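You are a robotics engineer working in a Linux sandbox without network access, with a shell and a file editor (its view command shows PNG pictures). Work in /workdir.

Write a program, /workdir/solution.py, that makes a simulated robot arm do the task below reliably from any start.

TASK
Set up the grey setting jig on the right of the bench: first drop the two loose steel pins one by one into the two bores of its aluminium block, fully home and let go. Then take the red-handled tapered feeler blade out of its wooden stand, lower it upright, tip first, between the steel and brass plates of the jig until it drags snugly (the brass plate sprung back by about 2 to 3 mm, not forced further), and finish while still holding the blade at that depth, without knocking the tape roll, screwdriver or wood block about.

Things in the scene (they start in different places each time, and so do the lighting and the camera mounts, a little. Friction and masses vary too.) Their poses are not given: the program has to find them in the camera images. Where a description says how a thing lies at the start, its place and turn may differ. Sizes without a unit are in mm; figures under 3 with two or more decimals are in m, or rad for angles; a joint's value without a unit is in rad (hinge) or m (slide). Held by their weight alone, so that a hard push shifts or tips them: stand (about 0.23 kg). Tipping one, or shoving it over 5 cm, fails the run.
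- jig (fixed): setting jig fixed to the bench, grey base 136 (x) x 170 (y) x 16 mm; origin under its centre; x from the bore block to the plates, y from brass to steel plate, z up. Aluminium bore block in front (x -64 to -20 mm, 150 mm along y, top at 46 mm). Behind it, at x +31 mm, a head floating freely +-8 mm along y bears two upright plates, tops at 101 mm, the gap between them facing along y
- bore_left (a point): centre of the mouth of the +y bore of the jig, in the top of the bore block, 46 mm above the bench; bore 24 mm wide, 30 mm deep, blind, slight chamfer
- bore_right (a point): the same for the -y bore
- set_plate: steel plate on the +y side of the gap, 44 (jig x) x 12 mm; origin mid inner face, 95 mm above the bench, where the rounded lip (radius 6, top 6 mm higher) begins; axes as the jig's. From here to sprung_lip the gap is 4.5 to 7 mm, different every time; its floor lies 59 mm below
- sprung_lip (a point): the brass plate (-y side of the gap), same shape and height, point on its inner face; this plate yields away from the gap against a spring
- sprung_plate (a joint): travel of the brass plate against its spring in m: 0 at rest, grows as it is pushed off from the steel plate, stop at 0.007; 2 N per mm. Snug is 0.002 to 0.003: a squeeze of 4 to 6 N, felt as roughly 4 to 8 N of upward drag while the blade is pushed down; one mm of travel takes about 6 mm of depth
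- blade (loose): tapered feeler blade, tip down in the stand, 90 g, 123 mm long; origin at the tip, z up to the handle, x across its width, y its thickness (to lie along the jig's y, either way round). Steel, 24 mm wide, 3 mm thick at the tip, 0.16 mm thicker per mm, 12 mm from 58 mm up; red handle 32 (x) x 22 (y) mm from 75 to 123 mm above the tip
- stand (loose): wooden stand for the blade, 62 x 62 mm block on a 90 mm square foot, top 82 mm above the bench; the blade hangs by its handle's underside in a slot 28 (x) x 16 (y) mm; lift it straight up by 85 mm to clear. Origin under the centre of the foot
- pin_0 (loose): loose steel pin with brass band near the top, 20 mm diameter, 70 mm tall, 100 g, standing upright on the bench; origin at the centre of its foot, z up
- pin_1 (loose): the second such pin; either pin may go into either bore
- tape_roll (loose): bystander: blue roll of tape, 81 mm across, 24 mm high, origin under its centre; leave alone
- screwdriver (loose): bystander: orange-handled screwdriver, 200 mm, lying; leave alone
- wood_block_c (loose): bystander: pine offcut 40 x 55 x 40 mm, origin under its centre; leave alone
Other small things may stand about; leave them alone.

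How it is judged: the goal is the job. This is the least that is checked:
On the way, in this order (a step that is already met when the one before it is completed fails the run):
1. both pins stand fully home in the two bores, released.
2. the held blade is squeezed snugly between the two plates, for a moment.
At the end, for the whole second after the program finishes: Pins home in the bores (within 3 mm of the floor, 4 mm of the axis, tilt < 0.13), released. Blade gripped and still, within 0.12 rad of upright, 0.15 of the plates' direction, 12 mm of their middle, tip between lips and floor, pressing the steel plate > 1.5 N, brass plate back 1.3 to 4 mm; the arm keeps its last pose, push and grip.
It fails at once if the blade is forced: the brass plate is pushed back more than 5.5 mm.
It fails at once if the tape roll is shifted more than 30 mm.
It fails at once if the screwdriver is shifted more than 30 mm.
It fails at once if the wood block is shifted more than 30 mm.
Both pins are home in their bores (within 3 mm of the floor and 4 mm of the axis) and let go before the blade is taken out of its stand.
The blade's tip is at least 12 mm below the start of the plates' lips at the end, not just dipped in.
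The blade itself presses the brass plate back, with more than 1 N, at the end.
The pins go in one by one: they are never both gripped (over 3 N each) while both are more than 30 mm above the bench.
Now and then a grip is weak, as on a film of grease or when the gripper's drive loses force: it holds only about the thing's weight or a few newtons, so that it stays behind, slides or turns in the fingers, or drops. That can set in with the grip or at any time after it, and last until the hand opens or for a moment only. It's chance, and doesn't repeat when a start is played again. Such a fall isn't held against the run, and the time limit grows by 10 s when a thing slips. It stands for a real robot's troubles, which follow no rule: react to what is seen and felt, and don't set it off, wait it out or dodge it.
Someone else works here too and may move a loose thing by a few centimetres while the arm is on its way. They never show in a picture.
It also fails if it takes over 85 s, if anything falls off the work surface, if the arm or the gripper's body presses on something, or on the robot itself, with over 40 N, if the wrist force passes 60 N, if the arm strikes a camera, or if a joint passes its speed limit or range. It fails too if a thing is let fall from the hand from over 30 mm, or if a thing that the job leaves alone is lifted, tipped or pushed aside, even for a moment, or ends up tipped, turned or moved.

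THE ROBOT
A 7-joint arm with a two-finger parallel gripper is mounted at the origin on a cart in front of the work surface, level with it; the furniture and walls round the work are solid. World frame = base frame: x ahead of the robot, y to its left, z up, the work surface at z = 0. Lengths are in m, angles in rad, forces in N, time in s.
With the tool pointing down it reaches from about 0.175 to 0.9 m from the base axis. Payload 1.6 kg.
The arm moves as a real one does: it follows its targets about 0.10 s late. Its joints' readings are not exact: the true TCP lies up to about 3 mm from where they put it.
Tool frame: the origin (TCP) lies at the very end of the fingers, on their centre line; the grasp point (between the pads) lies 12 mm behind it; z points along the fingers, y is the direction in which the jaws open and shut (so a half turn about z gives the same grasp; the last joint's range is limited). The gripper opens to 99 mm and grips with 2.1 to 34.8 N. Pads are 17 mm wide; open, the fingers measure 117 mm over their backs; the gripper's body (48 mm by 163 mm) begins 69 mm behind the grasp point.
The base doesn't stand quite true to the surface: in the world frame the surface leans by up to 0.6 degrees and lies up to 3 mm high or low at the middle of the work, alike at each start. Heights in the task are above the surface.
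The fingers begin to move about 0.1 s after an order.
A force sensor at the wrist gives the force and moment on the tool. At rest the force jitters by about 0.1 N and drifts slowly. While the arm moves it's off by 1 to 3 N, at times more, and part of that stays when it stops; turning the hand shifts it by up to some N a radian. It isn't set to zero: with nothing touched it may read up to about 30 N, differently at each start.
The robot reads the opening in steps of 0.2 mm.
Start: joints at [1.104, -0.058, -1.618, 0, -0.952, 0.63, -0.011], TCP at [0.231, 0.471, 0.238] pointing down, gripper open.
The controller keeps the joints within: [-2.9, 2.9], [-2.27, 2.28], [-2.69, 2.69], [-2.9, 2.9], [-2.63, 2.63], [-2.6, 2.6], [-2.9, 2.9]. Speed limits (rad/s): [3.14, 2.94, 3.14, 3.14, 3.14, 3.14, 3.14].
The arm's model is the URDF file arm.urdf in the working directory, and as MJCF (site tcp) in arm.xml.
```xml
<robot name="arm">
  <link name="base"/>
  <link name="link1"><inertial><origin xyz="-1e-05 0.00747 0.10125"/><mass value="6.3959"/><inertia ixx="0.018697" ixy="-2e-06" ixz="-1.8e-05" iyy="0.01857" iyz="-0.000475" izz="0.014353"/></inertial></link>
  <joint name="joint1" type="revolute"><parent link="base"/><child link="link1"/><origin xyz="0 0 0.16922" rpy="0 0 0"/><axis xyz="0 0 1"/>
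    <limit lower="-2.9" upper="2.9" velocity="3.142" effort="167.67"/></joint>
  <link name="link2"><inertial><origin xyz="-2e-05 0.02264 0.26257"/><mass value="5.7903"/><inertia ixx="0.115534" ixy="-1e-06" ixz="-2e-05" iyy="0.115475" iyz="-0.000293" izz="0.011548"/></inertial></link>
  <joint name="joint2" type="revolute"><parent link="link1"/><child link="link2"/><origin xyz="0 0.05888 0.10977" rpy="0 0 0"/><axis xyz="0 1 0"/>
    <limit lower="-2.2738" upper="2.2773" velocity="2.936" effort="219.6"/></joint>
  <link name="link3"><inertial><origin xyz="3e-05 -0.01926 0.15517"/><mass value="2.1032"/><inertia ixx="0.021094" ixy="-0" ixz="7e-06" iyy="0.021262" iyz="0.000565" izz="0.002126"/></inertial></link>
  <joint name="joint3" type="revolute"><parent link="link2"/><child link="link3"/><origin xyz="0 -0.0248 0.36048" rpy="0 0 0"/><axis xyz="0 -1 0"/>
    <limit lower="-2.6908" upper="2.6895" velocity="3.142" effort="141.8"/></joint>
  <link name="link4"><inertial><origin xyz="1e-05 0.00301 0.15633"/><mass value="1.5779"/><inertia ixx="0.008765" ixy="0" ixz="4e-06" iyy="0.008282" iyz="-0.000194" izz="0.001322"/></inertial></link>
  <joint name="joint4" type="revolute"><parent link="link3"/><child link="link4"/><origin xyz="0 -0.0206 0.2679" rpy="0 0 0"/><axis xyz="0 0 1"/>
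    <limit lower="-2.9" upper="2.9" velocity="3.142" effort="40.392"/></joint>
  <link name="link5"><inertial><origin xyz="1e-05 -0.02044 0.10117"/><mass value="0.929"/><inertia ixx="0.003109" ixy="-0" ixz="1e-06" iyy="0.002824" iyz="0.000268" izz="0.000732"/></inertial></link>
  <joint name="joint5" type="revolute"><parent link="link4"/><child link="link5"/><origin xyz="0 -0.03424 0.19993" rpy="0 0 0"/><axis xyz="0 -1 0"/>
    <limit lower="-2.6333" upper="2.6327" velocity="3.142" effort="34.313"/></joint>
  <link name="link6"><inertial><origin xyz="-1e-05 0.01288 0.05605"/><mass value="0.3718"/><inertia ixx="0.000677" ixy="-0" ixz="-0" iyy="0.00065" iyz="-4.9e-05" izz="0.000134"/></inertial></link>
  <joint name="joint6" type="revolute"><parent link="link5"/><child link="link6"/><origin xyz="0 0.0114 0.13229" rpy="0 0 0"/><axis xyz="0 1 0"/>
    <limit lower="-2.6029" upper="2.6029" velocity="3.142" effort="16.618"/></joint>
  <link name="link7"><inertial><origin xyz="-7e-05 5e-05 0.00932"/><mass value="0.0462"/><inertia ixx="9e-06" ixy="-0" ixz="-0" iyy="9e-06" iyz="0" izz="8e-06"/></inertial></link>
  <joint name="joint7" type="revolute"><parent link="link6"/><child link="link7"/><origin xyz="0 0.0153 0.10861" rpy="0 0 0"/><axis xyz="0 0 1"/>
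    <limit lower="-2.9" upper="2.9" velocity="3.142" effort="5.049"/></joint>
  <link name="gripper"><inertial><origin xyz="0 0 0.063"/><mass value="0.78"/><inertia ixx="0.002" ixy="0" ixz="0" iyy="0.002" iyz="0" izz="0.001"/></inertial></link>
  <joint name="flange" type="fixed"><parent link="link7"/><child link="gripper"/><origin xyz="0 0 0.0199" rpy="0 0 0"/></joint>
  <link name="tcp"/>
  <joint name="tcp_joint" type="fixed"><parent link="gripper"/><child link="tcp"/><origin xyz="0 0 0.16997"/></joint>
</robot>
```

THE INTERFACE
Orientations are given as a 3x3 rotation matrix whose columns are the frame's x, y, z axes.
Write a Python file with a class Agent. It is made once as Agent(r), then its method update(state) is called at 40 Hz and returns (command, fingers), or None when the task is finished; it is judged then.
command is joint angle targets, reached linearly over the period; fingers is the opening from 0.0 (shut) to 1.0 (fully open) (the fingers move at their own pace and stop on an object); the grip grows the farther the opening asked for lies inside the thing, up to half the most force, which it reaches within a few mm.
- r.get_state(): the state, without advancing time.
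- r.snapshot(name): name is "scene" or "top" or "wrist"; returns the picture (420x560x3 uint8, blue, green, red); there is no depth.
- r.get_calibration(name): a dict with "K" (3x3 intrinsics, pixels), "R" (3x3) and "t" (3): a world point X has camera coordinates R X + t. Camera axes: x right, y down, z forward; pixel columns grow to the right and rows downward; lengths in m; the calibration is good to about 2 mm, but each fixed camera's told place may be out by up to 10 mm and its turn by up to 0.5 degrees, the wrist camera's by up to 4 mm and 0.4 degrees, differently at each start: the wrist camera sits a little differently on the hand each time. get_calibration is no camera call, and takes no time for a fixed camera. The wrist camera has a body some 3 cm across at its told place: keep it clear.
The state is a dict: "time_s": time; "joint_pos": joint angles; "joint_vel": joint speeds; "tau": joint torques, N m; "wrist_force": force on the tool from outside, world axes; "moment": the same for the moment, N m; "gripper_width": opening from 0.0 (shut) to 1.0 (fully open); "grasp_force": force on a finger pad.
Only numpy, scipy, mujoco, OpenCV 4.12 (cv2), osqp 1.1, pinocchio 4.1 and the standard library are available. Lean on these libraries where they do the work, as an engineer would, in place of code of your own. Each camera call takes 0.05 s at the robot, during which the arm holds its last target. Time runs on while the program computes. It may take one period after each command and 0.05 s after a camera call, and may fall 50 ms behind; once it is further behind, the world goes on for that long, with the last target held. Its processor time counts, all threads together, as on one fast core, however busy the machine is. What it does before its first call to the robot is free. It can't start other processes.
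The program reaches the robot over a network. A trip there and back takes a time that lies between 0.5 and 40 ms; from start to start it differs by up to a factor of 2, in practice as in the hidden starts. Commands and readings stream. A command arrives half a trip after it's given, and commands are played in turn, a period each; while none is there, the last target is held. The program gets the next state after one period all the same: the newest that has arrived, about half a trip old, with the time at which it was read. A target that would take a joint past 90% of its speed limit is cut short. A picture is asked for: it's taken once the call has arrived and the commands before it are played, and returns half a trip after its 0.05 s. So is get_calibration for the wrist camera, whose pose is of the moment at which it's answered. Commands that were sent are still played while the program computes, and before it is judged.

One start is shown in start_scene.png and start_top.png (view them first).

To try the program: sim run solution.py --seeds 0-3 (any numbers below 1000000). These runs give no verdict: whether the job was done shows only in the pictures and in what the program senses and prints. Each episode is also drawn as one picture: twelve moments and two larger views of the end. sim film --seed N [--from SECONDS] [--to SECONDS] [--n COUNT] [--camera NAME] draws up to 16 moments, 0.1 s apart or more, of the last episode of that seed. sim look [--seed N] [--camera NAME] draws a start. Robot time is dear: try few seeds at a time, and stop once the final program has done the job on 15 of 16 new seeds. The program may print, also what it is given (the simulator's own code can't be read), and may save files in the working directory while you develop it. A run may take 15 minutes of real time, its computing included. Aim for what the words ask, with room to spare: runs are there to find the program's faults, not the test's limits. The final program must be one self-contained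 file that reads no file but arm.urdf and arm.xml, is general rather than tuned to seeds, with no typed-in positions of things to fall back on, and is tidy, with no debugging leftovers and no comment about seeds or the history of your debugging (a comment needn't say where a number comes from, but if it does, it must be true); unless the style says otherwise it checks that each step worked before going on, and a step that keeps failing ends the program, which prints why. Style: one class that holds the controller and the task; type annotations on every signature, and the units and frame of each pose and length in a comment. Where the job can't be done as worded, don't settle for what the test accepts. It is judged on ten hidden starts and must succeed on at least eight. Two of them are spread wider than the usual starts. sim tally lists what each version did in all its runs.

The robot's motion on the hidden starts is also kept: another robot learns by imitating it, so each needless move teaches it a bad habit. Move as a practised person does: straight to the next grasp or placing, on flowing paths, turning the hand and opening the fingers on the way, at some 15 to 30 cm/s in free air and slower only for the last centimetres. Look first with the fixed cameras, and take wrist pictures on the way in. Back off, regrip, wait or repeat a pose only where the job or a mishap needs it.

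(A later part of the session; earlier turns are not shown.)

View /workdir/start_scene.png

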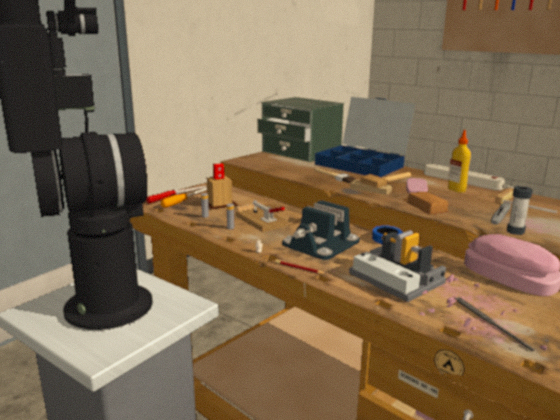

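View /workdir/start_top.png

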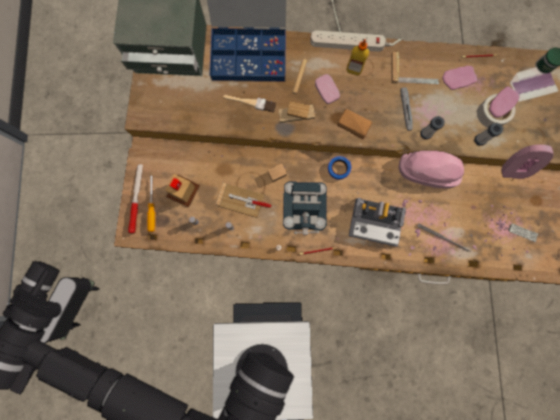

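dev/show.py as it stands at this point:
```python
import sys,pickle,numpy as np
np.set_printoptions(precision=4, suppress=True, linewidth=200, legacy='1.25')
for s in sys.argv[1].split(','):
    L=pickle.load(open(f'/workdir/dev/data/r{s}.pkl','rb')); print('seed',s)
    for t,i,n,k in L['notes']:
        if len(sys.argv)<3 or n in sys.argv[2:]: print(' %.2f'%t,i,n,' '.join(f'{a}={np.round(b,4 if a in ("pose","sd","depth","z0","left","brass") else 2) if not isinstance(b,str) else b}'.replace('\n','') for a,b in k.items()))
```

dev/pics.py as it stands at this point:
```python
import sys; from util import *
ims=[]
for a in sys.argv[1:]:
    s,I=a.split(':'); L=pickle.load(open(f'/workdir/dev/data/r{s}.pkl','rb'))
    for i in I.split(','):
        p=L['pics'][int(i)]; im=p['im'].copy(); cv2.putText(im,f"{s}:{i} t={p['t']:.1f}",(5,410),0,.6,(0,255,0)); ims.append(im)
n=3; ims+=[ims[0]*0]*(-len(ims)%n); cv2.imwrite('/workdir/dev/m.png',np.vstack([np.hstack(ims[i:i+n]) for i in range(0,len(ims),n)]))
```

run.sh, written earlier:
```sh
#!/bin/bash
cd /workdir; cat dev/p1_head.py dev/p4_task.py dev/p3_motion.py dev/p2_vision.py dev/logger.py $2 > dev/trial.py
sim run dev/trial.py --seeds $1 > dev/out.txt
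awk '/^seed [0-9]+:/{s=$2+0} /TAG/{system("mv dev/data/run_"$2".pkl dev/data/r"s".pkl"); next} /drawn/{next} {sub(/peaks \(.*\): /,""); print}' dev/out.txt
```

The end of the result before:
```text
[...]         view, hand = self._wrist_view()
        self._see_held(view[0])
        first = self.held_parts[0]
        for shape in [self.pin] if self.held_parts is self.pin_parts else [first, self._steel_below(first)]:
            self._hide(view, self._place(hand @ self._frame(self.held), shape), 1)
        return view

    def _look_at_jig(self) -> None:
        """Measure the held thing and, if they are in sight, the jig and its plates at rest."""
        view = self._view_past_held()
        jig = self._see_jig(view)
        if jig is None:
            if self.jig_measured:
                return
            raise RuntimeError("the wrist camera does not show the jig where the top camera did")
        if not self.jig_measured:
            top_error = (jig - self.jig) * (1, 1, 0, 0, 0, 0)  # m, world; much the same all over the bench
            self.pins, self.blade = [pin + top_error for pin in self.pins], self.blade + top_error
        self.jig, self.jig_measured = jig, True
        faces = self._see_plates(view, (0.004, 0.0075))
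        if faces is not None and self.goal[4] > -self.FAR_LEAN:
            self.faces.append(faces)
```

```bash
cd /workdir; sed -n 222,243p dev/p2_vision.py; cd dev; ./run.sh 205,214,208; python3 show.py 205,214,208 survey; ls data | head -80; cat logger.py
```

```text
        flanks = self._greyness(side) * dull, scene[1] @ self._frame(by_side - by_top)
        pins = self._spot_upright((self._greyness(top[0]), top[1]), flanks, self.pin[::2], self.pin_parts[0][::2],
                                  22, 0.013)
        self._note("survey", yaw=yaw, blade=np.round([b[0] for b in blades[:2]], 2), pins=np.round([p[0] for p in pins[:4]], 2), at=np.round([p[1][:2] for p in pins[:3]], 2).tolist())
        return np.r_[stand[:2], hang, yaw, 0, 0], [pose for score, pose, _ in pins if score > 0.08]

    def _spot_jig(self, top: View) -> Pose:
        """World pose of the jig: a bright oblong of the bore block's size with the dark head behind it."""
        image, projection = top
        brightness = image.min(2)
        best_misfit, best = 0.03, None  # m of length plus width
        for level in range(70, 230, 10):
            contours, _ = cv2.findContours((brightness > level).astype(np.uint8), cv2.RETR_LIST,
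                                           cv2.CHAIN_APPROX_SIMPLE)
            for contour in contours:
                if len(contour) < 4 or not 300 < -cv2.contourArea(contour, oriented=True) < 1200:  # px, bright inside
                    continue
                rim = self._unproject(projection, contour, self.BLOCK_TOP)
                centre, size, degrees = cv2.minAreaRect(rim.astype(np.float32))
                misfit = abs(max(size) - 0.150) + abs(min(size) - 0.044)
                if misfit < best_misfit and self._in_workspace(np.array(centre)):
                    best_misfit, best = misfit, (centre, np.radians(degrees + 90 * (size[0] > size[1])))
seed 205: ran (29.8 s, 0.06 s of it while the program computed)
  {'wrist_N': 2.08, 'joint_speed': 0.21}; upsets: ['pin_0 was moved 21 mm at 1.7 s']
  printed:
    Done: blade 40 mm deep, brass plate back 2.1 mm
seed 214: ran (29.21 s, 0.06 s of it while the program computed)
  {'wrist_N': 2.0, 'joint_speed': 0.28}; upsets: ['pin_0 was moved 24 mm at 2.1 s']
  printed:
    Done: blade 31 mm deep, brass plate back 2.7 mm
seed 208: ran (37.92 s, 0.46 s of it while the program computed)
  {'wrist_N': 4.84, 'joint_speed': 0.29}
  printed:
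    2.2 s: no pin stands where one was expected
    13.4 s: no pin stands where one was expected
    Done: blade 27 mm deep, brass plate back 2.4 mm
3 run
seed 205
 0.00 1 survey yaw=-0.3 blade=[0.85 0.08] pins=[0.39 0.33 0.08 0.04] at=[[ 0.51  0.14] [ 0.45  0.17] [ 0.64 -0.29]]
seed 214
 0.00 1 survey yaw=-0.5 blade=[0.65 0.02] pins=[0.35 0.32 0.17 0.07] at=[[ 0.45 -0.01] [ 0.5   0.15] [ 0.39 -0.07]]
seed 208
 0.00 1 survey yaw=-0.5 blade=[0.72 0.08] pins=[0.45 0.38 0.21 0.02] at=[[ 0.41  0.21] [ 0.44 -0.01] [ 0.39 -0.06]]
explore0.pkl
r0.pkl
r1.pkl
r10.pkl
r11.pkl
r12.pkl
r13.pkl
r14.pkl
r15.pkl
r16.pkl
r2.pkl
r205.pkl
r208.pkl
r214.pkl
r3.pkl
r4.pkl
r5.pkl
r6.pkl
r7.pkl
r8.pkl
r9.pkl
start_000.pkl
start_001.pkl
start_002.pkl
start_003.pkl
start_004.pkl
start_005.pkl
start_006.pkl
start_007.pkl
start_008.pkl
start_009.pkl
start_010.pkl
start_011.pkl
start_012.pkl
start_013.pkl
start_014.pkl
start_015.pkl
start_016.pkl
start_017.pkl

import pickle, os, traceback
np.set_printoptions(precision=4, suppress=True, linewidth=200, legacy='1.25')
_Base = Agent
class _Tap:
    def __init__(s, r, a): s.r=r; s.a=a
    def get_state(s): return s.r.get_state()
    def get_calibration(s,n): return s.r.get_calibration(n)
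    def snapshot(s,n):
        im=s.r.snapshot(n); s.a.L['pics'].append(dict(name=n,im=im,t=s.a.state['time_s'],c=None if n=='wrist' else s.r.get_calibration(n))); return im
class Agent(_Base):
    def __init__(s, r):
        s.L=dict(pics=[],log=[],notes=[]); super().__init__(_Tap(r,s))
    def _note(s, n, **k):
        s.L['notes'].append((s.state['time_s'],len(s.L['pics'])-1,n,k))
    def _wrist_view(s):
        v,h=super()._wrist_view(); s.L['pics'][-1].update(P=v[1],hand=h,W=s.wrist_projection,state=s.state,jig=s.jig.copy(),held=s.held.copy()); return v,h
    def update(s, st):
        try: out=super().update(st)
        except Exception:
            print(traceback.format_exc()[-400:]); out=None
        s.L['log'].append((st,s._reference(),s.jaws))
        if out is None:
            for n in ('top','scene'): s.robot.snapshot(n)
            if s.wrist_projection.any(): s._wrist_view()
            tag=os.urandom(4).hex(); pickle.dump(s.L,open(f'/workdir/dev/data/run_{tag}.pkl','wb')); print('TAG',tag)
        return out
```

```bash
cd /workdir/dev; python3 show.py 208 refine lying home | head -40; python3 show.py 205,214,208 plates insert wedge; python3 pics.py 208:0,1,3,4,5,9
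```

View /workdir/dev/m.png

```text
seed 208
 2.23 3 refine score=-0.019999999552965164 support=0.08 pose=[ 0.3976  0.1882 -0.0001  0.      0.     -0.    ]
 2.23 3 refine score=0.03999999910593033 support=0.21 pose=[ 0.354   0.1834 -0.0001  0.      0.     -0.    ]
 2.23 3 refine score=0.3100000023841858 support=0.19 pose=[ 0.3805  0.133  -0.0002 -0.      0.      0.    ]
 2.23 3 refine score=0.10000000149011612 support=0.02 pose=[ 0.3237  0.1567  0.      0.     -0.      0.    ]
 2.23 3 refine score=0.15000000596046448 support=0.31 pose=[ 0.3699  0.1238 -0.0002 -0.      0.      0.    ]
 3.17 4 refine score=0.3100000023841858 support=0.42 pose=[ 0.4275 -0.043   0.0098  1.2664  1.5708 -0.    ]
 3.17 4 refine score=0.4000000059604645 support=0.58 pose=[ 0.4452  0.0182  0.0096  4.4552  1.5708 -0.    ]
 3.17 4 refine score=0.3100000023841858 support=0.13 pose=[ 0.5139  0.0187  0.0099  0.3033  1.5708 -0.    ]
 3.17 4 refine score=0.0 support=0.19 pose=[0.5727 0.0358 0.0096 3.4204 1.5708 0.    ]
 3.17 4 refine score=0.3199999928474426 support=0.24 pose=[0.5765 0.0287 0.0097 1.483  1.5708 0.    ]
 3.17 4 refine score=0.12999999523162842 support=0.22 pose=[0.5825 0.0954 0.0098 4.6245 1.5708 0.    ]
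 3.17 4 refine score=0.1599999964237213 support=0.8 pose=[ 0.5306 -0.082   0.0099 -0.0831  1.5708 -0.    ]
 3.17 4 refine score=0.20000000298023224 support=0.69 pose=[ 0.6033 -0.0876  0.0098  3.0745  1.5708 -0.    ]
 3.17 4 refine score=0.18000000715255737 support=0.65 pose=[ 0.5619  0.4291  0.0099  0.0043  1.5708 -0.    ]
 3.17 4 refine score=0.20999999344348907 support=0.35 pose=[ 0.622   0.4406  0.0099  3.2189  1.5708 -0.    ]
 3.17 4 lying merit=0.0 pose=[0.]
 3.17 4 refine score=0.44999998807907104 support=0.99 pose=[ 0.4393 -0.0031 -0.0009 -0.      0.     -0.    ]
 3.17 4 refine score=0.20000000298023224 support=0.27 pose=[ 0.4433  0.0168  0.0001  0.     -0.      0.    ]
 3.17 4 refine score=0.1599999964237213 support=0.26 pose=[ 0.5644  0.104  -0.      0.     -0.      0.    ]
 4.81 5 refine score=0.5699999928474426 support=0.98 pose=[ 0.4397 -0.0069 -0.0015 -0.      0.      0.    ]
 4.81 5 refine score=0.07999999821186066 support=0.07 pose=[ 0.3601  0.0244 -0.0008 -0.      0.     -0.    ]
 4.81 5 refine score=0.2199999988079071 support=0.35 pose=[ 0.3553 -0.0338 -0.0011 -0.      0.     -0.    ]
 4.81 5 refine score=0.12999999523162842 support=0.24 pose=[ 0.4881 -0.0768 -0.0008 -0.      0.     -0.    ]
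 4.81 5 refine score=0.029999999329447746 support=0.15 pose=[ 0.517  -0.0697 -0.0009 -0.      0.     -0.    ]
 10.61 8 home support=0.93 d=[0.54 0.5 ]
 13.43 9 refine score=0.07999999821186066 support=0.0 pose=[ 0.3982 -0.0618 -0.0009 -0.      0.     -0.    ]
 13.43 9 refine score=0.1899999976158142 support=0.29 pose=[ 0.3602 -0.034  -0.0011 -0.      0.     -0.    ]
 13.43 9 refine score=0.11999999731779099 support=0.23 pose=[ 0.4873 -0.0774 -0.001  -0.      0.     -0.    ]
 13.43 9 refine score=0.2199999988079071 support=0.09 pose=[ 0.36    0.0185 -0.0009 -0.      0.     -0.    ]
 13.43 9 refine score=0.009999999776482582 support=0.13 pose=[ 0.5277 -0.0666 -0.0009 -0.      0.     -0.    ]
 14.37 10 refine score=0.05999999865889549 support=0.28 pose=[ 0.5536  0.0783  0.0077 -1.4878  1.5708 -0.    ]
 14.37 10 refine score=0.30000001192092896 support=0.2 pose=[0.5688 0.0068 0.0077 1.6415 1.5708 0.    ]
 14.37 10 refine score=0.5299999713897705 support=0.21 pose=[ 0.499  -0.2115  0.0075 -0.7532  1.5708  0.    ]
 14.37 10 refine score=0.23000000417232513 support=0.21 pose=[ 0.5461 -0.2632  0.0078  2.4451  1.5708 -0.    ]
 14.37 10 refine score=0.4300000071525574 support=0.24 pose=[ 0.557   0.068   0.0077  0.9547  1.5708 -0.    ]
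 14.37 10 refine score=0.4000000059604645 support=0.24 pose=[ 0.6008  0.1269  0.0079  4.0683  1.5708 -0.    ]
 14.37 10 refine score=0.07999999821186066 support=0.2 pose=[ 0.5765  0.041   0.0076  1.5117  1.5708 -0.    ]
 14.37 10 refine score=0.3400000035762787 support=0.24 pose=[0.571  0.1042 0.0076 4.6331 1.5708 0.    ]
 14.37 10 refine score=0.28999999165534973 support=0.35 pose=[ 0.4052 -0.1667  0.0076 -0.4018  1.5708 -0.    ]
seed 205
 6.97 5 plates sup=[0.61 0.91] faces=[6.62 0.07] gap=6.55 brass=[-0.0007 -0.0055 -0.0003 -0.     -0.      0.0041]
 16.51 9 plates sup=[0.66 0.71] faces=[ 6.44 -0.37] gap=6.8 brass=[-0.0008 -0.0064 -0.     -0.0001 -0.     -0.0002]
 25.90 13 plates sup=[0.46 1.  ] faces=[ 6.17 -0.25] gap=6.42 brass=[-0.0008 -0.0062  0.0002  0.     -0.      0.0005]
 25.90 13 insert depth=0.0405 z0=0.1796
 28.29 14 plates sup=[0.63 1.  ] faces=[ 6.58 -1.84] gap=8.42 brass=[-0.0009 -0.0078  0.0002  0.0001 -0.      0.0004]
 28.29 14 wedge by_depth=2.49 seen=1.94 drag=2.41
seed 214
 7.12 5 plates sup=[0.59 0.96] faces=[5.29 0.67] gap=4.62 brass=[-0.0005 -0.0054  0.0002  0.0014 -0.     -0.0006]
 15.67 9 plates sup=[0.8  0.87] faces=[5.03 0.39] gap=4.63 brass=[-0.0007 -0.0055 -0.0003 -0.0005 -0.      0.0006]
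 24.99 13 plates sup=[0.5  0.98] faces=[4.97 0.7 ] gap=4.27 brass=[-0.0011 -0.0053  0.0003 -0.0006 -0.     -0.0006]
 24.99 13 insert depth=0.0278 z0=0.1805
 26.96 14 plates sup=[0.67 1.  ] faces=[ 5.79 -0.46] gap=6.25 brass=[-0.001  -0.0065  0.0002 -0.0006 -0.     -0.0005]
 26.96 14 wedge by_depth=2.48 seen=1.81 drag=1.79
 27.70 15 plates sup=[0.62 1.  ] faces=[ 6.53 -0.43] gap=6.96 brass=[-0.001  -0.0065  0.0002 -0.0013 -0.     -0.0013]
 27.70 15 wedge by_depth=2.98 seen=2.52 drag=0.64
seed 208
 8.74 7 plates sup=[0.6  0.91] faces=[5.8  1.62] gap=4.18 brass=[-0.0005 -0.0046  0.      0.0006 -0.     -0.0026]
 24.89 16 plates sup=[0.81 0.68] faces=[5.68 1.35] gap=4.33 brass=[-0.0006 -0.0047 -0.0002 -0.0002 -0.     -0.0009]
 34.48 20 plates sup=[0.52 0.98] faces=[5.39 1.15] gap=4.24 brass=[-0.0004 -0.0049  0.0001 -0.0003 -0.     -0.0004]
 34.48 20 insert depth=0.0265 z0=0.179
 36.42 21 plates sup=[0.64 1.  ] faces=[ 6.51 -0.12] gap=6.64 brass=[-0.0006 -0.0062  0.0001 -0.0003 -0.     -0.0004]
 36.42 21 wedge by_depth=2.52 seen=2.4 drag=2.7
```

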